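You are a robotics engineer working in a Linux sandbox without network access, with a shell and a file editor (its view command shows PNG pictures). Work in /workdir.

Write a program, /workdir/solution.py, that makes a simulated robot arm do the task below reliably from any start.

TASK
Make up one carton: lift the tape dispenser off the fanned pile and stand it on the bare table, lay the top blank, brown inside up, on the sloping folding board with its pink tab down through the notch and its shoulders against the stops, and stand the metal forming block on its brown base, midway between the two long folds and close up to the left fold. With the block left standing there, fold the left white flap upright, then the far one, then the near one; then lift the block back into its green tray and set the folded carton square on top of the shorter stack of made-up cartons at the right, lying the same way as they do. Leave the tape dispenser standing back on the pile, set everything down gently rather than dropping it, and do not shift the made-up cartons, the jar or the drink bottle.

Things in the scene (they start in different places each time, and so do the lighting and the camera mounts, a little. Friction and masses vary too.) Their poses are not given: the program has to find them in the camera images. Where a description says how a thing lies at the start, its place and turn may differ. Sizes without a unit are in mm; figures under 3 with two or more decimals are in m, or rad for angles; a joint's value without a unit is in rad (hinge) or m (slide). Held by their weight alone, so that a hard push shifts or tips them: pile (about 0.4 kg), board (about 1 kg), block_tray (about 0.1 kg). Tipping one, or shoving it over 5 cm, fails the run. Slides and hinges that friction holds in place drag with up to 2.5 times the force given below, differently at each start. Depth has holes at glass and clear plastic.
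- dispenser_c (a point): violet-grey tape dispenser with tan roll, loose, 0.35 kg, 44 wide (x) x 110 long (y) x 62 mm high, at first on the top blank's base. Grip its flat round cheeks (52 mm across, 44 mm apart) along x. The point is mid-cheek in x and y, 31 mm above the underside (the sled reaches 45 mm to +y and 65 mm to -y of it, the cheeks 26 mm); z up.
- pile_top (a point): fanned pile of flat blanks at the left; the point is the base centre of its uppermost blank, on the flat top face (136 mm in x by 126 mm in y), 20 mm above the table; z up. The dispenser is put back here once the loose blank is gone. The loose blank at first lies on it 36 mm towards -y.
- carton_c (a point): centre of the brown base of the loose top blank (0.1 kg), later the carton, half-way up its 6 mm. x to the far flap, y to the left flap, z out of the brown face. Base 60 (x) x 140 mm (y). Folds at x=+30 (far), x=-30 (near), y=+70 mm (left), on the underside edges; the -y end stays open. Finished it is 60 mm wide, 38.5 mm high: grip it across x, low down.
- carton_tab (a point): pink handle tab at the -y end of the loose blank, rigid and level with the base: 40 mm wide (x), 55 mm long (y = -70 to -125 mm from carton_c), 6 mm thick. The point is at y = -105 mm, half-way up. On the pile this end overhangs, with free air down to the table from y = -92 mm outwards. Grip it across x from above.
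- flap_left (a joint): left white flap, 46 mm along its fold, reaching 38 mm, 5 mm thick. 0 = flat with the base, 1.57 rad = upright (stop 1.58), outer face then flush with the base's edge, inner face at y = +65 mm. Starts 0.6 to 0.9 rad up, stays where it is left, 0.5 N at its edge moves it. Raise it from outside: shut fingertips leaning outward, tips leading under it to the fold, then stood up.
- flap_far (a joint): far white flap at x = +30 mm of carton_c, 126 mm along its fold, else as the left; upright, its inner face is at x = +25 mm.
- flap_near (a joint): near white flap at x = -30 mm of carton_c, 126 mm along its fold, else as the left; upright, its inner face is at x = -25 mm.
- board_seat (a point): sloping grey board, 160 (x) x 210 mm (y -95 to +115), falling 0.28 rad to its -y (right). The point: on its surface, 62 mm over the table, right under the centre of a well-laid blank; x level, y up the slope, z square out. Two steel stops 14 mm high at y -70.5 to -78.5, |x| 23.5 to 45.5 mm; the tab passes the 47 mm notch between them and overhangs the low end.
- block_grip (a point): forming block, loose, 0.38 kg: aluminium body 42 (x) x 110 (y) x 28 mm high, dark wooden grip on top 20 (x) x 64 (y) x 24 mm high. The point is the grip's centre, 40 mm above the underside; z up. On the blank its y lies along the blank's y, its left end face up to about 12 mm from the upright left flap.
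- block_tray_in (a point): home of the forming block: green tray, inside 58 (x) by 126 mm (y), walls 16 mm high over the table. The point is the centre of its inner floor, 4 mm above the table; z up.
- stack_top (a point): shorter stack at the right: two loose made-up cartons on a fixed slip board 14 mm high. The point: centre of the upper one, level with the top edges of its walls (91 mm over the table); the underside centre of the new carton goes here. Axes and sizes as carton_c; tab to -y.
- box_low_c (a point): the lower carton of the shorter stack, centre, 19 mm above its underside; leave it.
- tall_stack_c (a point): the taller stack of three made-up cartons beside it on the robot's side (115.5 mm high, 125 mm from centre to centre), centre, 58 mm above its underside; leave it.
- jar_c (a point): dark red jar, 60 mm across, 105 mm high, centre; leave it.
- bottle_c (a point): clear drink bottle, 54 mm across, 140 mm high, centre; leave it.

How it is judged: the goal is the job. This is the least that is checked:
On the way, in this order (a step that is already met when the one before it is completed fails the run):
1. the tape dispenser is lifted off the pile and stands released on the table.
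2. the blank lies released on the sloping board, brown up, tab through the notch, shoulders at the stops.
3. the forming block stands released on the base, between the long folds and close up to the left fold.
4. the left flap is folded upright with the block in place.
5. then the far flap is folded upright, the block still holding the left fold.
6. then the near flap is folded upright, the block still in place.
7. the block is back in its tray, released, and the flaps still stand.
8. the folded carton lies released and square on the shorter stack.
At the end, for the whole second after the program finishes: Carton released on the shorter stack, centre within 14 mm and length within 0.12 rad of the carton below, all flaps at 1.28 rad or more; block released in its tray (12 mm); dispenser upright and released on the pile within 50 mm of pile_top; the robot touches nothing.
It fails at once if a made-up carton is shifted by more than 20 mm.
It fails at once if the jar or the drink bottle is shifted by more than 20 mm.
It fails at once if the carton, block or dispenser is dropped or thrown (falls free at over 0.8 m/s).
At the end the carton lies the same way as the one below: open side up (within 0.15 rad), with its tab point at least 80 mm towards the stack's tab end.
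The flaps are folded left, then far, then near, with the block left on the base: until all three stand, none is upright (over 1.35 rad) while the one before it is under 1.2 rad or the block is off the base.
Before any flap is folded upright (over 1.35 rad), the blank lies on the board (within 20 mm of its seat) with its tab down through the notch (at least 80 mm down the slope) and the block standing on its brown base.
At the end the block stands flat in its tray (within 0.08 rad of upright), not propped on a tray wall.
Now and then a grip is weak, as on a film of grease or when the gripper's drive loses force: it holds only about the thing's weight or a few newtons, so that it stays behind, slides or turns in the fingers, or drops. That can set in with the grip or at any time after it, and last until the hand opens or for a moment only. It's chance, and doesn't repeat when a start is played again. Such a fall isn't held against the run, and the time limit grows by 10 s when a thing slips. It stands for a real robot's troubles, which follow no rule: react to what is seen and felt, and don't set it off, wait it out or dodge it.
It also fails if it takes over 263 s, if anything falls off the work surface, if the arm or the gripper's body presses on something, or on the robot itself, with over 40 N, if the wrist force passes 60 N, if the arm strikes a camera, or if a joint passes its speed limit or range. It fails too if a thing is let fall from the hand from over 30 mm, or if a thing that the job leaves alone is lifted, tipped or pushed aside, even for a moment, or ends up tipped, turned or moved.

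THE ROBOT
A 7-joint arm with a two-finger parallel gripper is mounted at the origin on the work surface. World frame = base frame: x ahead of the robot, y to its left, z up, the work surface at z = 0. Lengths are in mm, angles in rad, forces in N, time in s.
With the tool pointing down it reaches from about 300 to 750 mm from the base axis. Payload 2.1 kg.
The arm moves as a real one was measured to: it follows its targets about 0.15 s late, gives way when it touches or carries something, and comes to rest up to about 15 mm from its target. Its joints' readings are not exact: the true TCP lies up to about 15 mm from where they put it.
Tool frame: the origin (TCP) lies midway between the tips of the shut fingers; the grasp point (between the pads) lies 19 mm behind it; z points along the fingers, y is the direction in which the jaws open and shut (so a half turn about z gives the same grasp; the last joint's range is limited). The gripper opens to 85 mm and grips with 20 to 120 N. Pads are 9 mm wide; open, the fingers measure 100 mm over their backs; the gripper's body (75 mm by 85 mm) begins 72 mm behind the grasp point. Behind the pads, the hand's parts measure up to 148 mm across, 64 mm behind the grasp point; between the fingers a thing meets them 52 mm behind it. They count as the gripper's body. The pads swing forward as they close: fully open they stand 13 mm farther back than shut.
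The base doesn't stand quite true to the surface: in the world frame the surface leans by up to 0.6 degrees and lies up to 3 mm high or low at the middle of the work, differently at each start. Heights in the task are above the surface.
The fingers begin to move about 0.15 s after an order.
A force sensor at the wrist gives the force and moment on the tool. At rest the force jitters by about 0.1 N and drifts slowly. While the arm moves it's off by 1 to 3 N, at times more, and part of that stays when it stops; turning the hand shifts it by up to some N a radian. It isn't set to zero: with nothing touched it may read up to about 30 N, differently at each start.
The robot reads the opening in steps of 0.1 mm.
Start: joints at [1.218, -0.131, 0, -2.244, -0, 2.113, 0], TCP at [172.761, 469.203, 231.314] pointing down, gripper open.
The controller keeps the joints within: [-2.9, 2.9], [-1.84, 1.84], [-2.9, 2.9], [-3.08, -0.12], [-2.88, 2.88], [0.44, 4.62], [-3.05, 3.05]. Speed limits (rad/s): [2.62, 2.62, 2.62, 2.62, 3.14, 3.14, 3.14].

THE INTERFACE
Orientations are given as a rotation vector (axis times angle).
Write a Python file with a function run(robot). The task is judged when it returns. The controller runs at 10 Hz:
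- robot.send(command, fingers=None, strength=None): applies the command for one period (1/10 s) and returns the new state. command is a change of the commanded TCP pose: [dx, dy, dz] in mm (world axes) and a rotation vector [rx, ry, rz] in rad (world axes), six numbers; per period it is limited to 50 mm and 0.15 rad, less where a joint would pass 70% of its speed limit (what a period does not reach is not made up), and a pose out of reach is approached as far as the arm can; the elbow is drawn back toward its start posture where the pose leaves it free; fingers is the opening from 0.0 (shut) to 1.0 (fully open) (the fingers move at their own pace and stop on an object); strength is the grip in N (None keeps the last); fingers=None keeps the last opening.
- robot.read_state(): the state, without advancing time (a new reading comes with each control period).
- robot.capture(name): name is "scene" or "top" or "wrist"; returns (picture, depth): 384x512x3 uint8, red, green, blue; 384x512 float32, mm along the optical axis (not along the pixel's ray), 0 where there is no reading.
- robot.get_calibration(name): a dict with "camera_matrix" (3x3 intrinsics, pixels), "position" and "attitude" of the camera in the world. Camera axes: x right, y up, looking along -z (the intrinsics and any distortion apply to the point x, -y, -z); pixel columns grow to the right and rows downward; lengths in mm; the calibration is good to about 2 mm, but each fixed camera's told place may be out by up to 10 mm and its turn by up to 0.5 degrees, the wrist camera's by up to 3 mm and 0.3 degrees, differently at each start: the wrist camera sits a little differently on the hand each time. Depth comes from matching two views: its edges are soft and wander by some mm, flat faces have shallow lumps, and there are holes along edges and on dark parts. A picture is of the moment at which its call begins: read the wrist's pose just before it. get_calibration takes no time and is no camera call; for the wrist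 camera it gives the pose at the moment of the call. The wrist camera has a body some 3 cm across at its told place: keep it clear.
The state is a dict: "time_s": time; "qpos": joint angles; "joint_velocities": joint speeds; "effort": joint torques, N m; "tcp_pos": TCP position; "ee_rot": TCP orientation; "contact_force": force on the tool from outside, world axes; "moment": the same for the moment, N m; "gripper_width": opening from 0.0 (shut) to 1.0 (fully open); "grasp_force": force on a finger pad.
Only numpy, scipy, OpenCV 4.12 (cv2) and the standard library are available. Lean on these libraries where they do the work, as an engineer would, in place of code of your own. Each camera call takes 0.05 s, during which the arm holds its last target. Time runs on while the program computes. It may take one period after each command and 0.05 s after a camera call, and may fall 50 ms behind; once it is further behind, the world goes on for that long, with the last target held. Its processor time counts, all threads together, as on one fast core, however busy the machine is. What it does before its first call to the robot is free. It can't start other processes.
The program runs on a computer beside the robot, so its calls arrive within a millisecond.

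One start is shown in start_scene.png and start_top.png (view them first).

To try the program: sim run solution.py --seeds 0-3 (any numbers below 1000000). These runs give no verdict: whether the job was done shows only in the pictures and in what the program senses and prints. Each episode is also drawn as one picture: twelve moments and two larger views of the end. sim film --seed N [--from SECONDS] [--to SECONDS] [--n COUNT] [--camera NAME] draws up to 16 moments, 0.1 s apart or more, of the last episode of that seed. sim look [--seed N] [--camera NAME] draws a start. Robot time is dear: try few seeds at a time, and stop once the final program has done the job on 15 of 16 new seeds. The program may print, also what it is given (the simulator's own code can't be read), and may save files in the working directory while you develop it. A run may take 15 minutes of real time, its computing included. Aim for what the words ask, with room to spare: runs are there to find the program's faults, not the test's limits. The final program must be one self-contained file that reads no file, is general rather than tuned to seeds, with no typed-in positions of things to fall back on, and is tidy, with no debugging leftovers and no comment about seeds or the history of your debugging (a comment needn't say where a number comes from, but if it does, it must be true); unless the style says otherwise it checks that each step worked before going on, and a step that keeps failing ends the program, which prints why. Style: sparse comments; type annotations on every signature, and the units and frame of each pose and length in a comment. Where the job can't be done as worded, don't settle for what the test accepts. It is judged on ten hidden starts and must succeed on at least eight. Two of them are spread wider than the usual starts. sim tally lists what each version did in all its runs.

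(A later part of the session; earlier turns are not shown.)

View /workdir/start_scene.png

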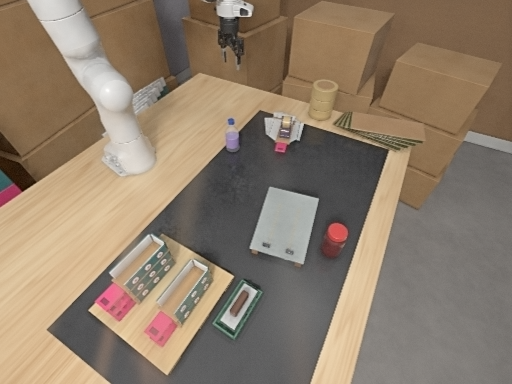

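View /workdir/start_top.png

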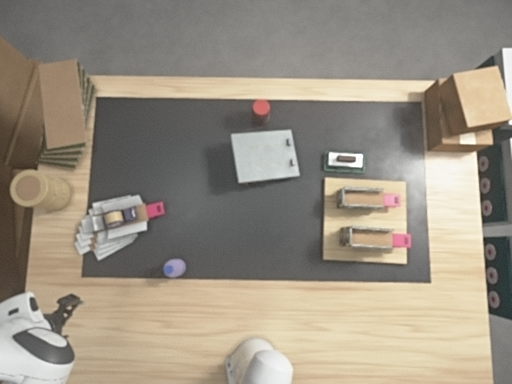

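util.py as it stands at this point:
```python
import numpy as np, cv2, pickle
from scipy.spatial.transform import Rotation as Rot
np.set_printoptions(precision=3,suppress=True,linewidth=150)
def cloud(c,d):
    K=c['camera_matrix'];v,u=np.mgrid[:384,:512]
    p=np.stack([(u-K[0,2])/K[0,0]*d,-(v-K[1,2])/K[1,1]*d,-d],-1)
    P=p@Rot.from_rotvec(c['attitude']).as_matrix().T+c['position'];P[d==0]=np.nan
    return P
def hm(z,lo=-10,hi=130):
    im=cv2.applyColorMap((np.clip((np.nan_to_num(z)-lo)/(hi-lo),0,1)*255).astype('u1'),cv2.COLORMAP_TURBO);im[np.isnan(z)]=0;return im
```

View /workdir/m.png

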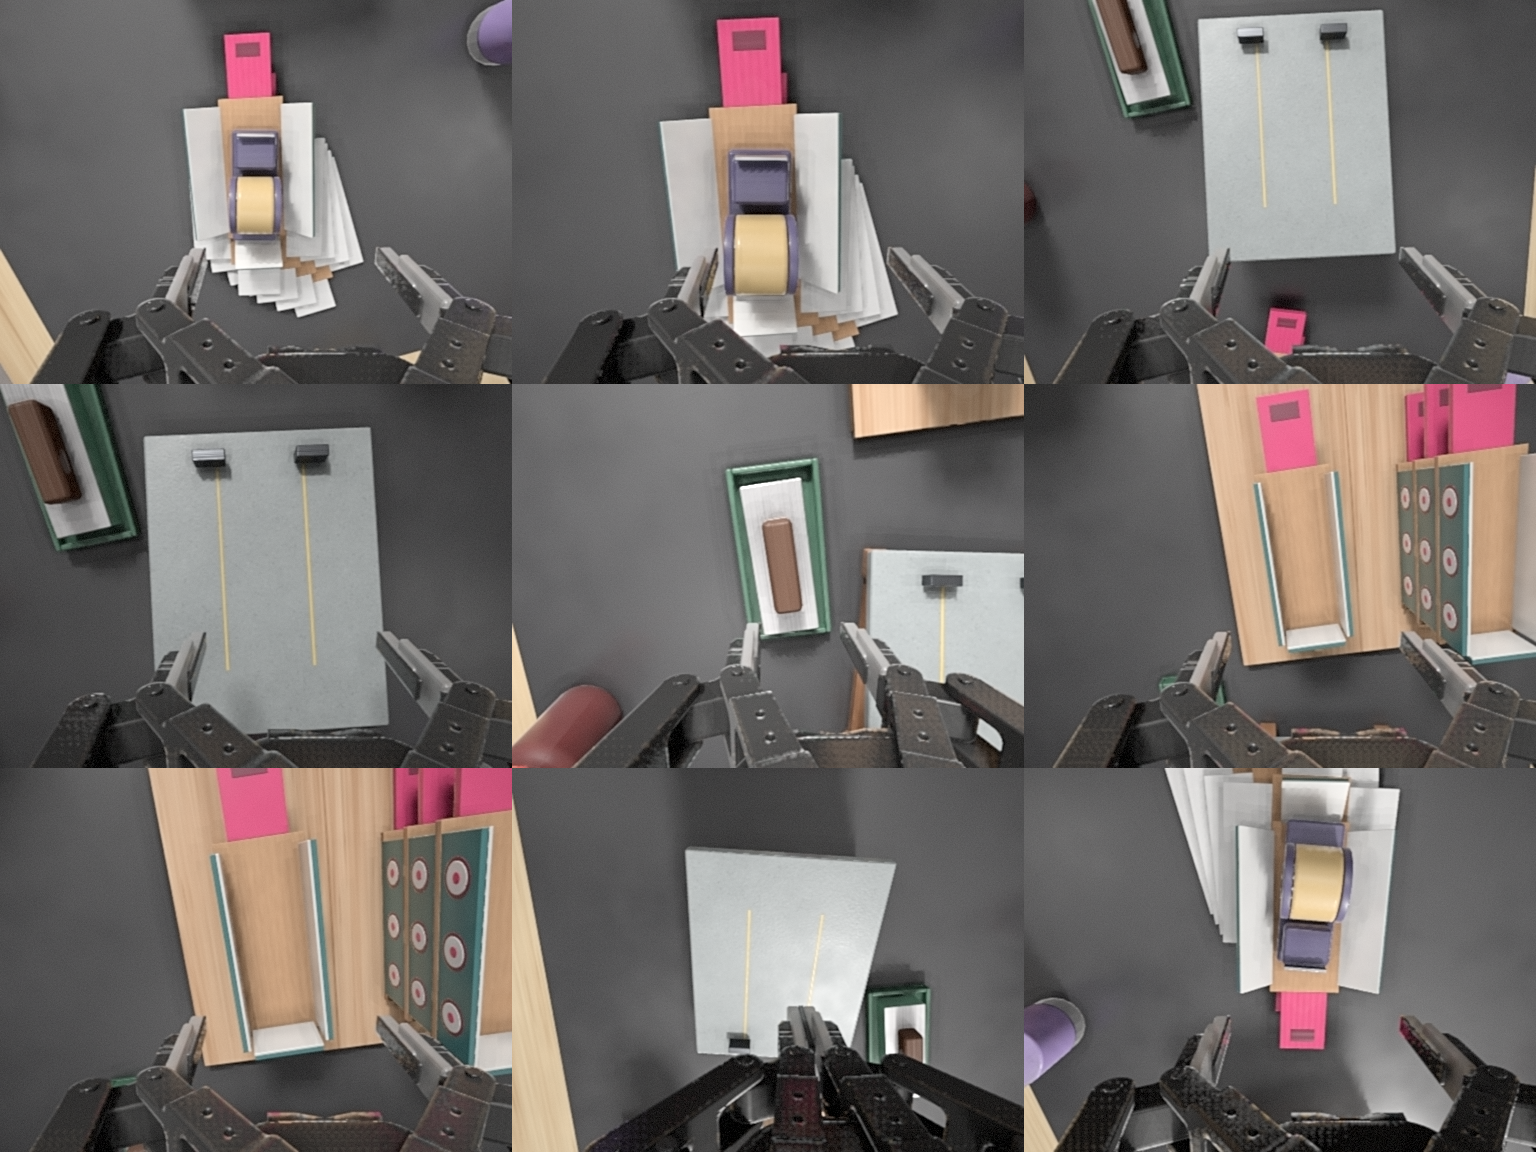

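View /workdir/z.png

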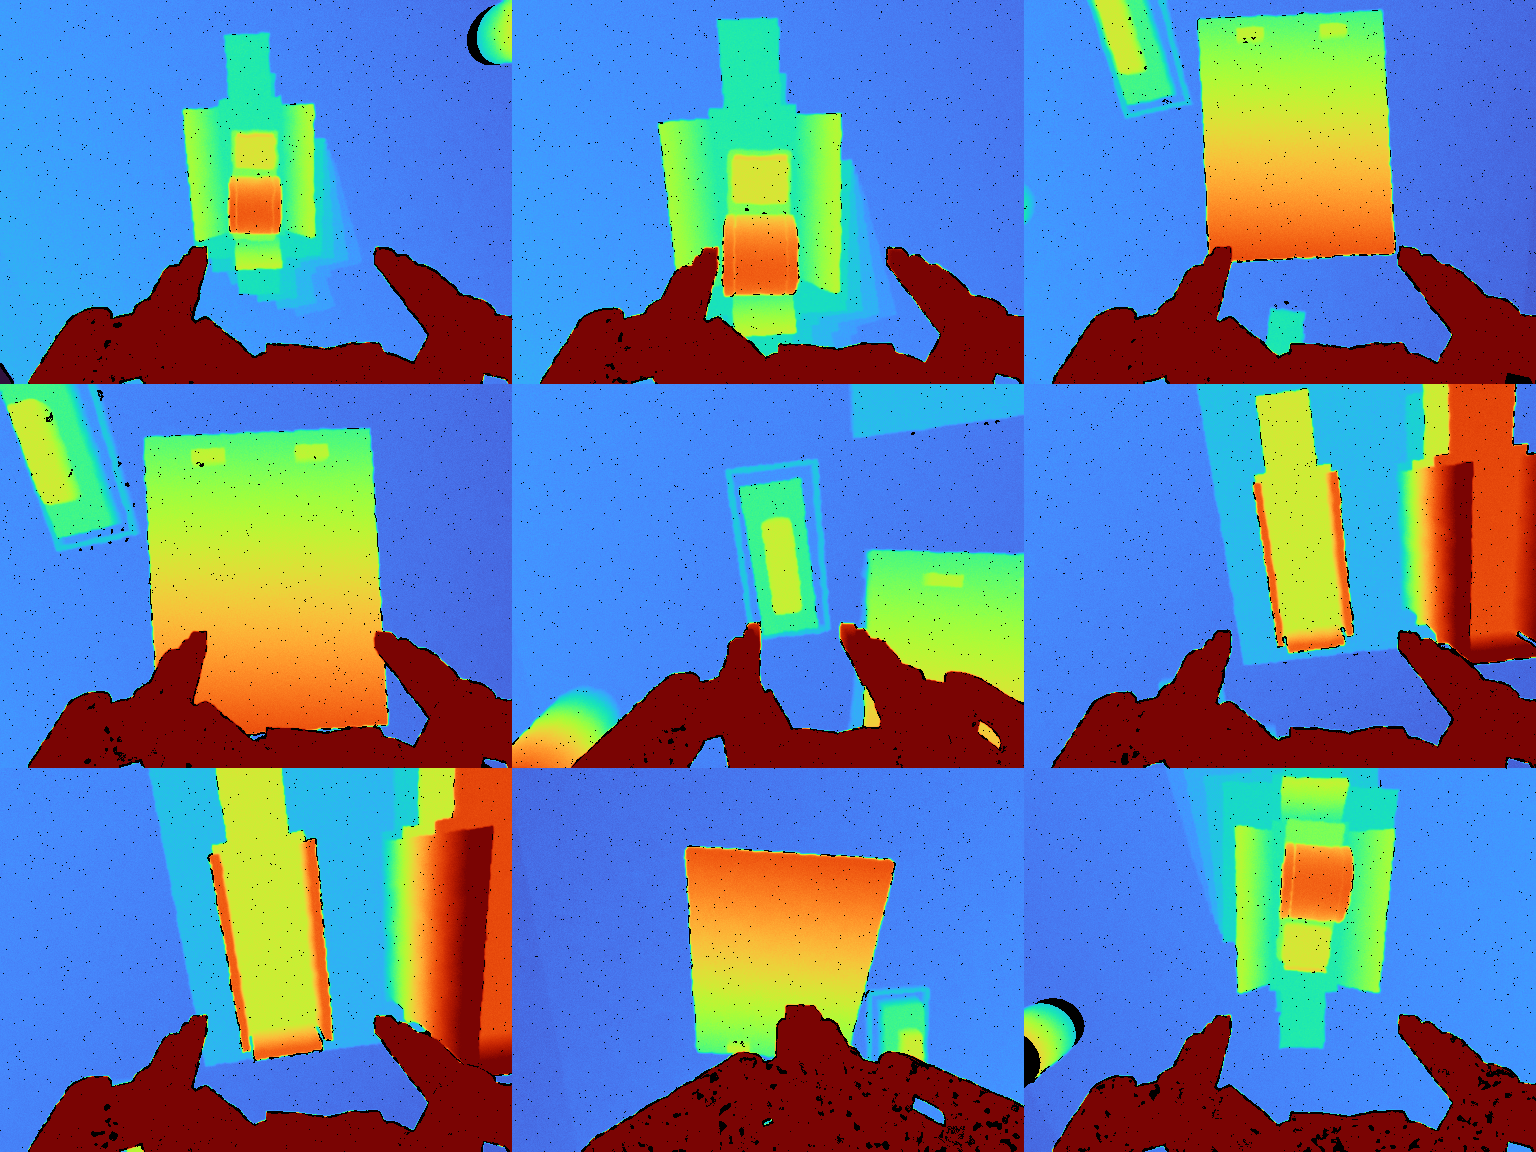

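```bash
cd /workdir; cat >> util.py <<'E'
DH=[(0,333,0),(0,0,-1),(0,316,1),(82.5,0,1),(-82.5,384,-1),(0,0,1),(88,0,1)]
def chain(q):
    T=np.eye(4);fr=[]
    for (a,d,al),t in zip(DH,q):
        ca,sa,c,s=1-abs(al),al,np.cos(t),np.sin(t)
        T=T@np.array([[c,-s,0,a],[s*ca,c*ca,-sa,-d*sa],[s*sa,c*sa,ca,d*ca],[0,0,0,1]]);fr.append(T)
    return fr
def pose(p,r):
    T=np.eye(4);T[:3,:3]=Rot.from_rotvec(r).as_matrix();T[:3,3]=p;return T
def jac(q,p):
    return np.array([np.r_[np.cross(f[:3,2],p-f[:3,3]),f[:3,2]] for f in chain(q)]).T
E
cat > an.py <<'E'
from util import *
log,caps=pickle.load(open('data/p1.pkl','rb'))
for i in (0,100,200,350):
    s=log[i][2];print(s['qpos'],(np.linalg.inv(chain(s['qpos'])[-1])@pose(s['tcp_pos'],s['ee_rot']))[:3].ravel())
A=[];b=[];W=np.r_[1,1,1,300,300,300]
Q=np.array([l[2]['qpos'] for l in log]);V=np.array([l[2]['joint_velocities'] for l in log])
for i,(p,r,s) in enumerate(log):
    e=np.r_[p-s['tcp_pos'],(Rot.from_rotvec(r)*Rot.from_rotvec(s['ee_rot']).inv()).as_rotvec()]
    J=jac(s['qpos'],s['tcp_pos']);k=[0,1,3,4,5,6]
    if i%4==0: print(i,(np.linalg.solve(J[:,k],e)*1000).round(1),(V[i]*1000).round())
for s,c,im,d in caps:
    P=cloud(c,d).reshape(-1,3);P=P[P[:,2]<22]
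    for t in (8,4,2,1.5,1.5):
        w=np.linalg.lstsq(np.c_[P[:,:2]-s['tcp_pos'][:2],np.ones(len(P))],P[:,2],rcond=None)[0];r=P[:,2]-np.c_[P[:,:2]-s['tcp_pos'][:2],np.ones(len(P))]@w;P=P[abs(r)<t]
    print(s['tcp_pos'],w,r.std(),(np.linalg.inv(pose(s['tcp_pos'],s['ee_rot']))@pose(c['position'],c['attitude']))[:3,3])
ims=[]
for k in (4,5,9):
    s,c,im,d=caps[k];T=pose(s['tcp_pos'],s['ee_rot']);P=(cloud(c,d)-T[:3,3])@T[:3,:3]
    m=(P[...,2]>-60)&(P[...,2]<8)&(abs(P[...,0])<30)&(abs(P[...,1])<63);p=P[m]
    o=np.zeros((420,1100,3),'u1');o[360]=80;o[:,380]=80;o[:,920]=80
    o[((p[:,2]+60)*6).astype(int),(p[:,1]*6+380).astype(int)]=255;o[((p[:,2]+60)*6).astype(int),(p[:,0]*6+920).astype(int)]=255
    ims.append(np.hstack([o,cv2.resize(im[210:350,160:460,::-1],None,fx=3,fy=3,interpolation=2)]))
cv2.imwrite('m.png',np.vstack(ims))
E
python3 an.py
```

View /workdir/m.png

```text
[ 1.218 -0.129  0.    -2.243 -0.     2.113 -0.   ] [  1.      0.      0.      0.     -0.      1.     -0.     -0.     -0.      0.      1.    298.426]
[ 0.037  0.048 -0.095 -2.314  0.002  2.337 -1.546] [  1.     -0.      0.      0.      0.      1.      0.     -0.     -0.     -0.      1.    298.426]
[-0.152 -0.048  0.09  -2.244  0.02   2.208 -0.093] [  1.     -0.     -0.      0.      0.      1.     -0.     -0.      0.      0.      1.    298.426]
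[ 0.271  0.269  0.141 -1.966 -0.032  2.248  2.207] [  1.     -0.     -0.     -0.      0.      1.      0.      0.      0.     -0.      1.    298.426]
0 [-6.2 -0.5 -1.2 -0.   0.7 -6.7] [ 1.  0. -0.  1.  0.  0.  1.]
4 [-65.8  -1.4 -11.4  -5.7  12.8 -87.5] [-195.    4. -225.  -20.  -13.   -0. -407.]
8 [ -84.1   42.5   35.8   -4.2   15.6 -117.6] [-300.  113. -287.   59.   -4.   87. -634.]
12 [ -73.8   88.4   90.1   31.9   -3.5 -122.7] [-345.  382. -191.  387.    4.   -1. -624.]
16 [-44.3  80.9 102.4  42.6 -41.3 -87. ] [-331.  404.   -7.  449.  129.   -1. -436.]
20 [ -3.   18.7  38.1  24.7 -45.3 -29.1] [-122.  112.   94.  155.   -2.  -66.  -43.]
24 [ -4.4   9.1  24.   11.4 -35.9 -19.1] [-89.   0.  86.   3.  -1.  -1.   0.]
28 [ -3.    7.2  22.4   0.3 -35.5 -11.8] [-70.  -1.  74.   3.  -0.  -0.   1.]
32 [-1.5 21.7 -3.  -4.   8.4 -9.1] [-64.  64.  68.  -1.  -1.   1.  -1.]
36 [  0.   18.6 -26.8   0.6  68.  -12.1] [ -57.  190.   68. -109.   -1.  287.    0.]
40 [ -0.6  -6.5 -13.4  -3.8  29.2  -9.1] [-44.  44.  48.  -3.   0.  59.  -1.]
44 [ -0.2  -8.6 -13.4  -9.6  24.6  -4. ] [-35.  -1.  38.  -0. -14.   0.  -1.]
48 [ -0.1  -9.1 -13.5 -10.6  24.2   0.5] [-31.  -0.  32.   0. -14.   1.  -1.]
52 [-15.9 -46.5 -56.4 -11.9  29.6 -29. ] [-72. -17.   2. -15. -37.   0.  -0.]
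56 [ -33.4  -94.7 -108.9  -17.    36.7  -70.5] [-243. -346.   -4. -344.  -20.    1. -349.]
60 [-44.5 -88.9 -87.4 -21.8  14.4 -84.2] [-247. -373. -109. -331.  -28.   -0. -486.]
64 [-41.  -62.1 -44.1 -21.8 -21.8 -76.2] [-227. -272. -114. -172.  -43.  -82. -451.]
68 [-16.3 -30.1 -17.9 -18.8 -18.9 -38.7] [-144. -107.  -24.  -43.  -20.  -57. -237.]
72 [  0.3 -17.3 -10.4 -17.5 -13.4  -9.5] [-21.   0.  34.  -5.  -1.   1.  -0.]
76 [ -0.3 -17.  -10.2 -15.7 -13.4 -10.1] [-55.   1.  55.   0.  -0.   0.  -3.]
80 [ -2.2 -14.3 -12.7 -13.4  -8.4 -12.9] [-32.  -1.  31.  -2.   0.  -0.  -3.]
84 [-12.6  23.6 -25.8  -5.9  69.4 -28.1] [ -90.   98.   -2. -113.   -0.  157.  -92.]
88 [ -6.9  12.5 -16.5   4.3  55.2 -26.1] [-73. 155.   6. -49.  -0. 200. -75.]
92 [ -1.   -6.4 -12.6   4.7  30.9 -17.8] [-34.   2.  44.  -1.  -0.   7.   0.]
96 [ -1.   -6.4 -12.6   3.9  30.7 -17.2] [-34.  -0.  35.   0.   0.  -0.   1.]
100 [ -3.1  -1.4  -6.8   3.7  29.9 -20. ] [-20.   1.  18.  -0.   0.   3.   0.]
104 [-19.3  75.2  78.2  16.1   6.5 -53.7] [-114.  217.   -1.  271.   -0.   -0. -162.]
108 [-20.   87.9 113.5  31.7 -38.5 -65.2] [-134.  417.   -1.  492.   38.   -0. -219.]
112 [-10.7  61.7  96.1  32.  -59.9 -51.1] [ -99.  320.   16.  448.   17. -142. -135.]
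116 [ -1.2   8.7  24.7  23.8 -33.8 -28.9] [-24.  33.  32.  51.   0. -33.  -1.]
120 [ -1.9   7.4  21.5  18.1 -30.1 -25.2] [-23.   0.  22.   0.  -1.  -0.   0.]
124 [ -1.7   7.2  21.4  13.2 -30.1 -22.1] [-17.   0.  18.   1.  -1.  -0.   0.]
128 [-36.9 -42.2 -25.7   8.7 -29.7 -58.8] [-210.  -42.   -1.    0.   -1.  -60. -201.]
132 [-47.9 -61.6 -52.    9.5 -16.5 -73.9] [-288. -218.  -91. -130.    0.  -96. -380.]
136 [-35.8 -32.4 -16.3  16.6 -23.9 -63.8] [-256. -105.  -68.   -2.    0.  -99. -329.]
140 [  0.5 -11.1  -1.1  18.3 -20.5 -24.2] [-40. -15.   0.  -0.  -0. -15. -49.]
144 [ -1.6 -10.7  -1.   16.9 -19.5 -21.5] [-20.   0.  25.  -1.   0.  -0.   0.]
148 [ -0.9 -11.   -1.   12.4 -19.4 -18.5] [-32.  -0.  34.  -0.   0.  -1.  -1.]
152 [ -0.7   0.7 -12.4   9.6   4.6 -16.5] [-29.  -0.  32. -22.   0.   0.   0.]
156 [ -0.3   9.3 -21.8   9.2  57.1 -16. ] [-25. 116.  28. -42.  -0. 130.  -1.]
160 [ -0.2  -7.7 -17.2   7.1  37.2 -14.7] [-20.  21.  22.  -4.  -1.  32.  -0.]
164 [  0.   -8.4 -17.1   4.   35.  -12.8] [-17.   0.  18.  -0.  -1.   1.   0.]
168 [  0.2  -8.5 -17.1   1.4  34.9 -11.1] [-13.  -0.  15.  -0.   0.  -0.   1.]
172 [ 19.9 -43.5 -57.4  -1.5  41.1 101.7] [  1.  -5.  61. -19.  -1.  -0. 228.]
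176 [  39.9  -92.4 -110.7   -7.4   52.7  244.5] [ 270. -321.   17. -323.   -0.   -0. 1154.]
180 [ 49.7 -84.  -90.6 -12.9  39.3 298.8] [ 277. -333.  106. -304.    0.   -0. 1533.]
184 [ 44.4 -56.  -48.6 -16.2   6.  265.1] [ 201. -225.  160. -165.   -1.    1. 1407.]
188 [ 18.3 -27.1 -16.2 -13.6 -20.  135.3] [105. -82.  71. -44.  -1. -10. 747.]
192 [  1.3 -16.4  -8.9 -12.3 -19.5  31.6] [ 0.  0. -1. -3.  1. -0. 30.]
196 [  2.6 -16.4  -8.8 -12.7 -19.6  29.3] [ 28.   1. -29.  -0.  -1.  -0.   1.]
200 [  2.4 -16.3  -8.8 -13.8 -19.4  40.8] [ 18.   0. -18.   0.   0.  -1.  16.]
204 [  2.4 -16.9  -9.7 -15.1 -18.4 162.5] [  8.   0.  -5.  -1.   0.   0. 609.]
208 [  2.  -17.2 -10.3 -15.5 -17.7 237.4] [   1.    0.   -1.   -1.   -2.    1. 1062.]
212 [  2.  -17.1 -10.1 -13.6 -17.9 241.1] [   1.   -0.   -0.    0.   -5.   -1. 1148.]
216 [  1.8 -16.8  -9.6 -11.9 -17.2 173.9] [ -0.   1.   0.   0.  -2.  -4. 853.]
220 [  1.5 -16.3  -8.8 -11.  -17.   48. ] [ -0.  -0.  -0.   1.   0.  -2. 202.]
224 [  1.8 -16.2  -8.7 -11.4 -16.9  27.9] [ 22.  -0. -22.  -0.  -0.  -0.   4.]
228 [  1.8 -16.1  -8.7 -12.1 -16.9  27.7] [ 19.  -1. -19.   1.   1.   0.   1.]
232 [  1.8 -10.4  -2.  -13.1 -18.   28.2] [ 16.   0. -16.  -0.  -1.   1.   2.]
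236 [  1.9 -10.4  -2.  -13.2 -18.   28.2] [ 14.  -0. -14.  -0.   0.   0.   1.]
240 [  2.1  -4.6   4.8 -13.5 -19.   28.6] [ 13.  -1. -11.   0.  -1.   1.   3.]
244 [  1.9  -4.6   4.8 -13.4 -19.   28.4] [ 11.   0. -11.  -0.  -1.   0.   0.]
248 [  1.4 -16.   -8.7 -12.8 -16.9  27.4] [  9.   1. -10.  -1.  -0.  -1.  -0.]
252 [  1.9 -16.   -8.7 -12.9 -16.8  27.6] [ 8. -0. -7. -0. -1. -0.  1.]
256 [  1.8 -16.   -8.7 -13.  -16.8  27.8] [ 7. -0. -7. -0.  0.  1.  1.]
260 [  0.6 -16.5  -9.3 -12.8 -16.5  27. ] [-0. -1. -1. -0. -1.  1.  1.]
264 [  1.8 -16.5  -9.3 -12.8 -16.5  27.1] [ 5.  0. -3.  0.  0.  0. -0.]
268 [  1.5 -16.   -8.7 -11.6 -16.6  21.6] [ -0.   0. -23.   0.  -1.   1.  -0.]
272 [  1.4 -16.   -8.7 -11.7 -16.6  21.7] [-0. -0. -0.  0.  0.  0. -1.]
276 [  1.5 -12.2 -11.  -11.7  -9.   21.7] [  2.   0.  -4. -28.   0.  -0.  -0.]
280 [  1.5 -12.2  -7.7 -11.8  -9.   21.7] [ 3.  0. -2. -1. -1.  0.  0.]
284 [  1.5 -16.   -3.9 -11.8 -16.6  21.8] [ 3. -1. -2. -1.  0.  0.  1.]
288 [  1.4 -13.8  -3.9 -11.9 -16.7  21.9] [ 2.  1. -2. -1. -0.  0. -1.]
292 [  1.5 -13.8  -3.9 -11.9 -16.7  21.9] [ 1.  0. -2.  0. -0.  0.  0.]
296 [  1.5 -11.9  -5.7 -11.9 -12.9  21.9] [ 1. -1. -2. -0.  0.  1.  1.]
300 [  1.6  -7.1  -8.8 -11.9  -3.2  21.9] [  2.   0.  -2. -19.  -0.  -1.   0.]
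304 [  1.8  -0.3  -7.9 -11.9  10.3  21.9] [ -0.   0.  -0. -20.   0.  -0.   0.]
308 [  1.9   1.9 -10.4 -11.8  25.4  21.8] [ 1. 24. -1. -6. -0.  0. -0.]
312 [  2.    0.7 -14.2 -11.7  37.1  21.7] [  0.  21.  -1. -14.   0.  31.   0.]
316 [  2.   -0.2 -13.8 -11.8  36.1  21.9] [  1.  16.  -2. -11.  -1.  29.  -1.]
320 [  2.   -1.2 -12.9 -12.   34.1  22. ] [ 1.  8. -1. -6. -0. 15.  0.]
324 [  1.9  -2.3 -12.2 -12.   32.1  22. ] [ 1. -1. -0.  0.  1.  1.  0.]
328 [  5.8  -1.4 -11.5 -11.9  32.4  27.5] [ 2. -0.  0. -1.  0.  0.  1.]
332 [ 42.3  15.6   6.8 -11.3  28.6  87.4] [149.  35. 100.  -0.  -0.  52. 326.]
336 [ 52.   45.1  43.  -17.7  14.7 114.9] [206. 157. 147. 164. -15.   1. 518.]
340 [ 45.4  57.5  64.2 -23.2  -0.5 112.4] [246. 250.  90. 273. -54.   1. 535.]
344 [ 27.   48.3  65.3 -23.5 -26.1  82.7] [208. 230.   4. 268. -42.  -1. 359.]
348 [  0.8  12.8  28.2 -19.4 -33.6  35.2] [ 30.  62.  -3.  80.  -0. -28.  56.]
352 [  2.5   8.3  21.5 -13.7 -29.1  28.8] [ 49.  -1. -44.  -1.  -0.   0.   0.]
356 [  1.8   7.8  21.1  -7.6 -29.   24.7] [ 37.  -1. -38.   1.  -0.   0.  -1.]
[172.804 469.323 230.593] [ 0.019  0.016 13.668] 0.6990758127283658 [ -73.007   17.911 -172.578]
[561.303 292.288 197.277] [ 0.022  0.004 14.876] 0.6669144957912999 [ -73.007   17.91  -172.578]
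[556.592 290.741 108.058] [ 0.022  0.007 14.644] 0.6322659570163586 [ -73.007   17.91  -172.578]
[516.37    2.657 197.204] [ 0.02  -0.001 11.937] 0.6695299023630371 [ -73.009   17.91  -172.578]
[505.96  -29.826 129.415] [ 0.019  0.    11.543] 0.6419834889433037 [ -73.008   17.911 -172.579]
[ 640.068 -121.434  108.039] [ 0.017 -0.006 12.727] 0.638317353375065 [ -73.007   17.911 -172.579]
[ 528.768 -333.973  175.343] [ 0.012 -0.01  11.396] 0.6556418943263711 [ -73.007   17.911 -172.58 ]
[ 522.431 -327.896  129.325] [ 0.012 -0.009 11.261] 0.636023095016994 [ -73.007   17.91  -172.578]
[517.707 -29.033 197.357] [ 0.018 -0.008 11.792] 0.6707971223968461 [ -73.007   17.91  -172.579]
[516.926 -28.963 197.164] [ 0.013 -0.006 11.678] 0.6924974427466107 [ -73.006   17.91  -172.579]
[560.031 240.405 147.99 ] [ 0.016  0.001 14.071] 0.6477409921633576 [ -73.006   17.91  -172.577]
```

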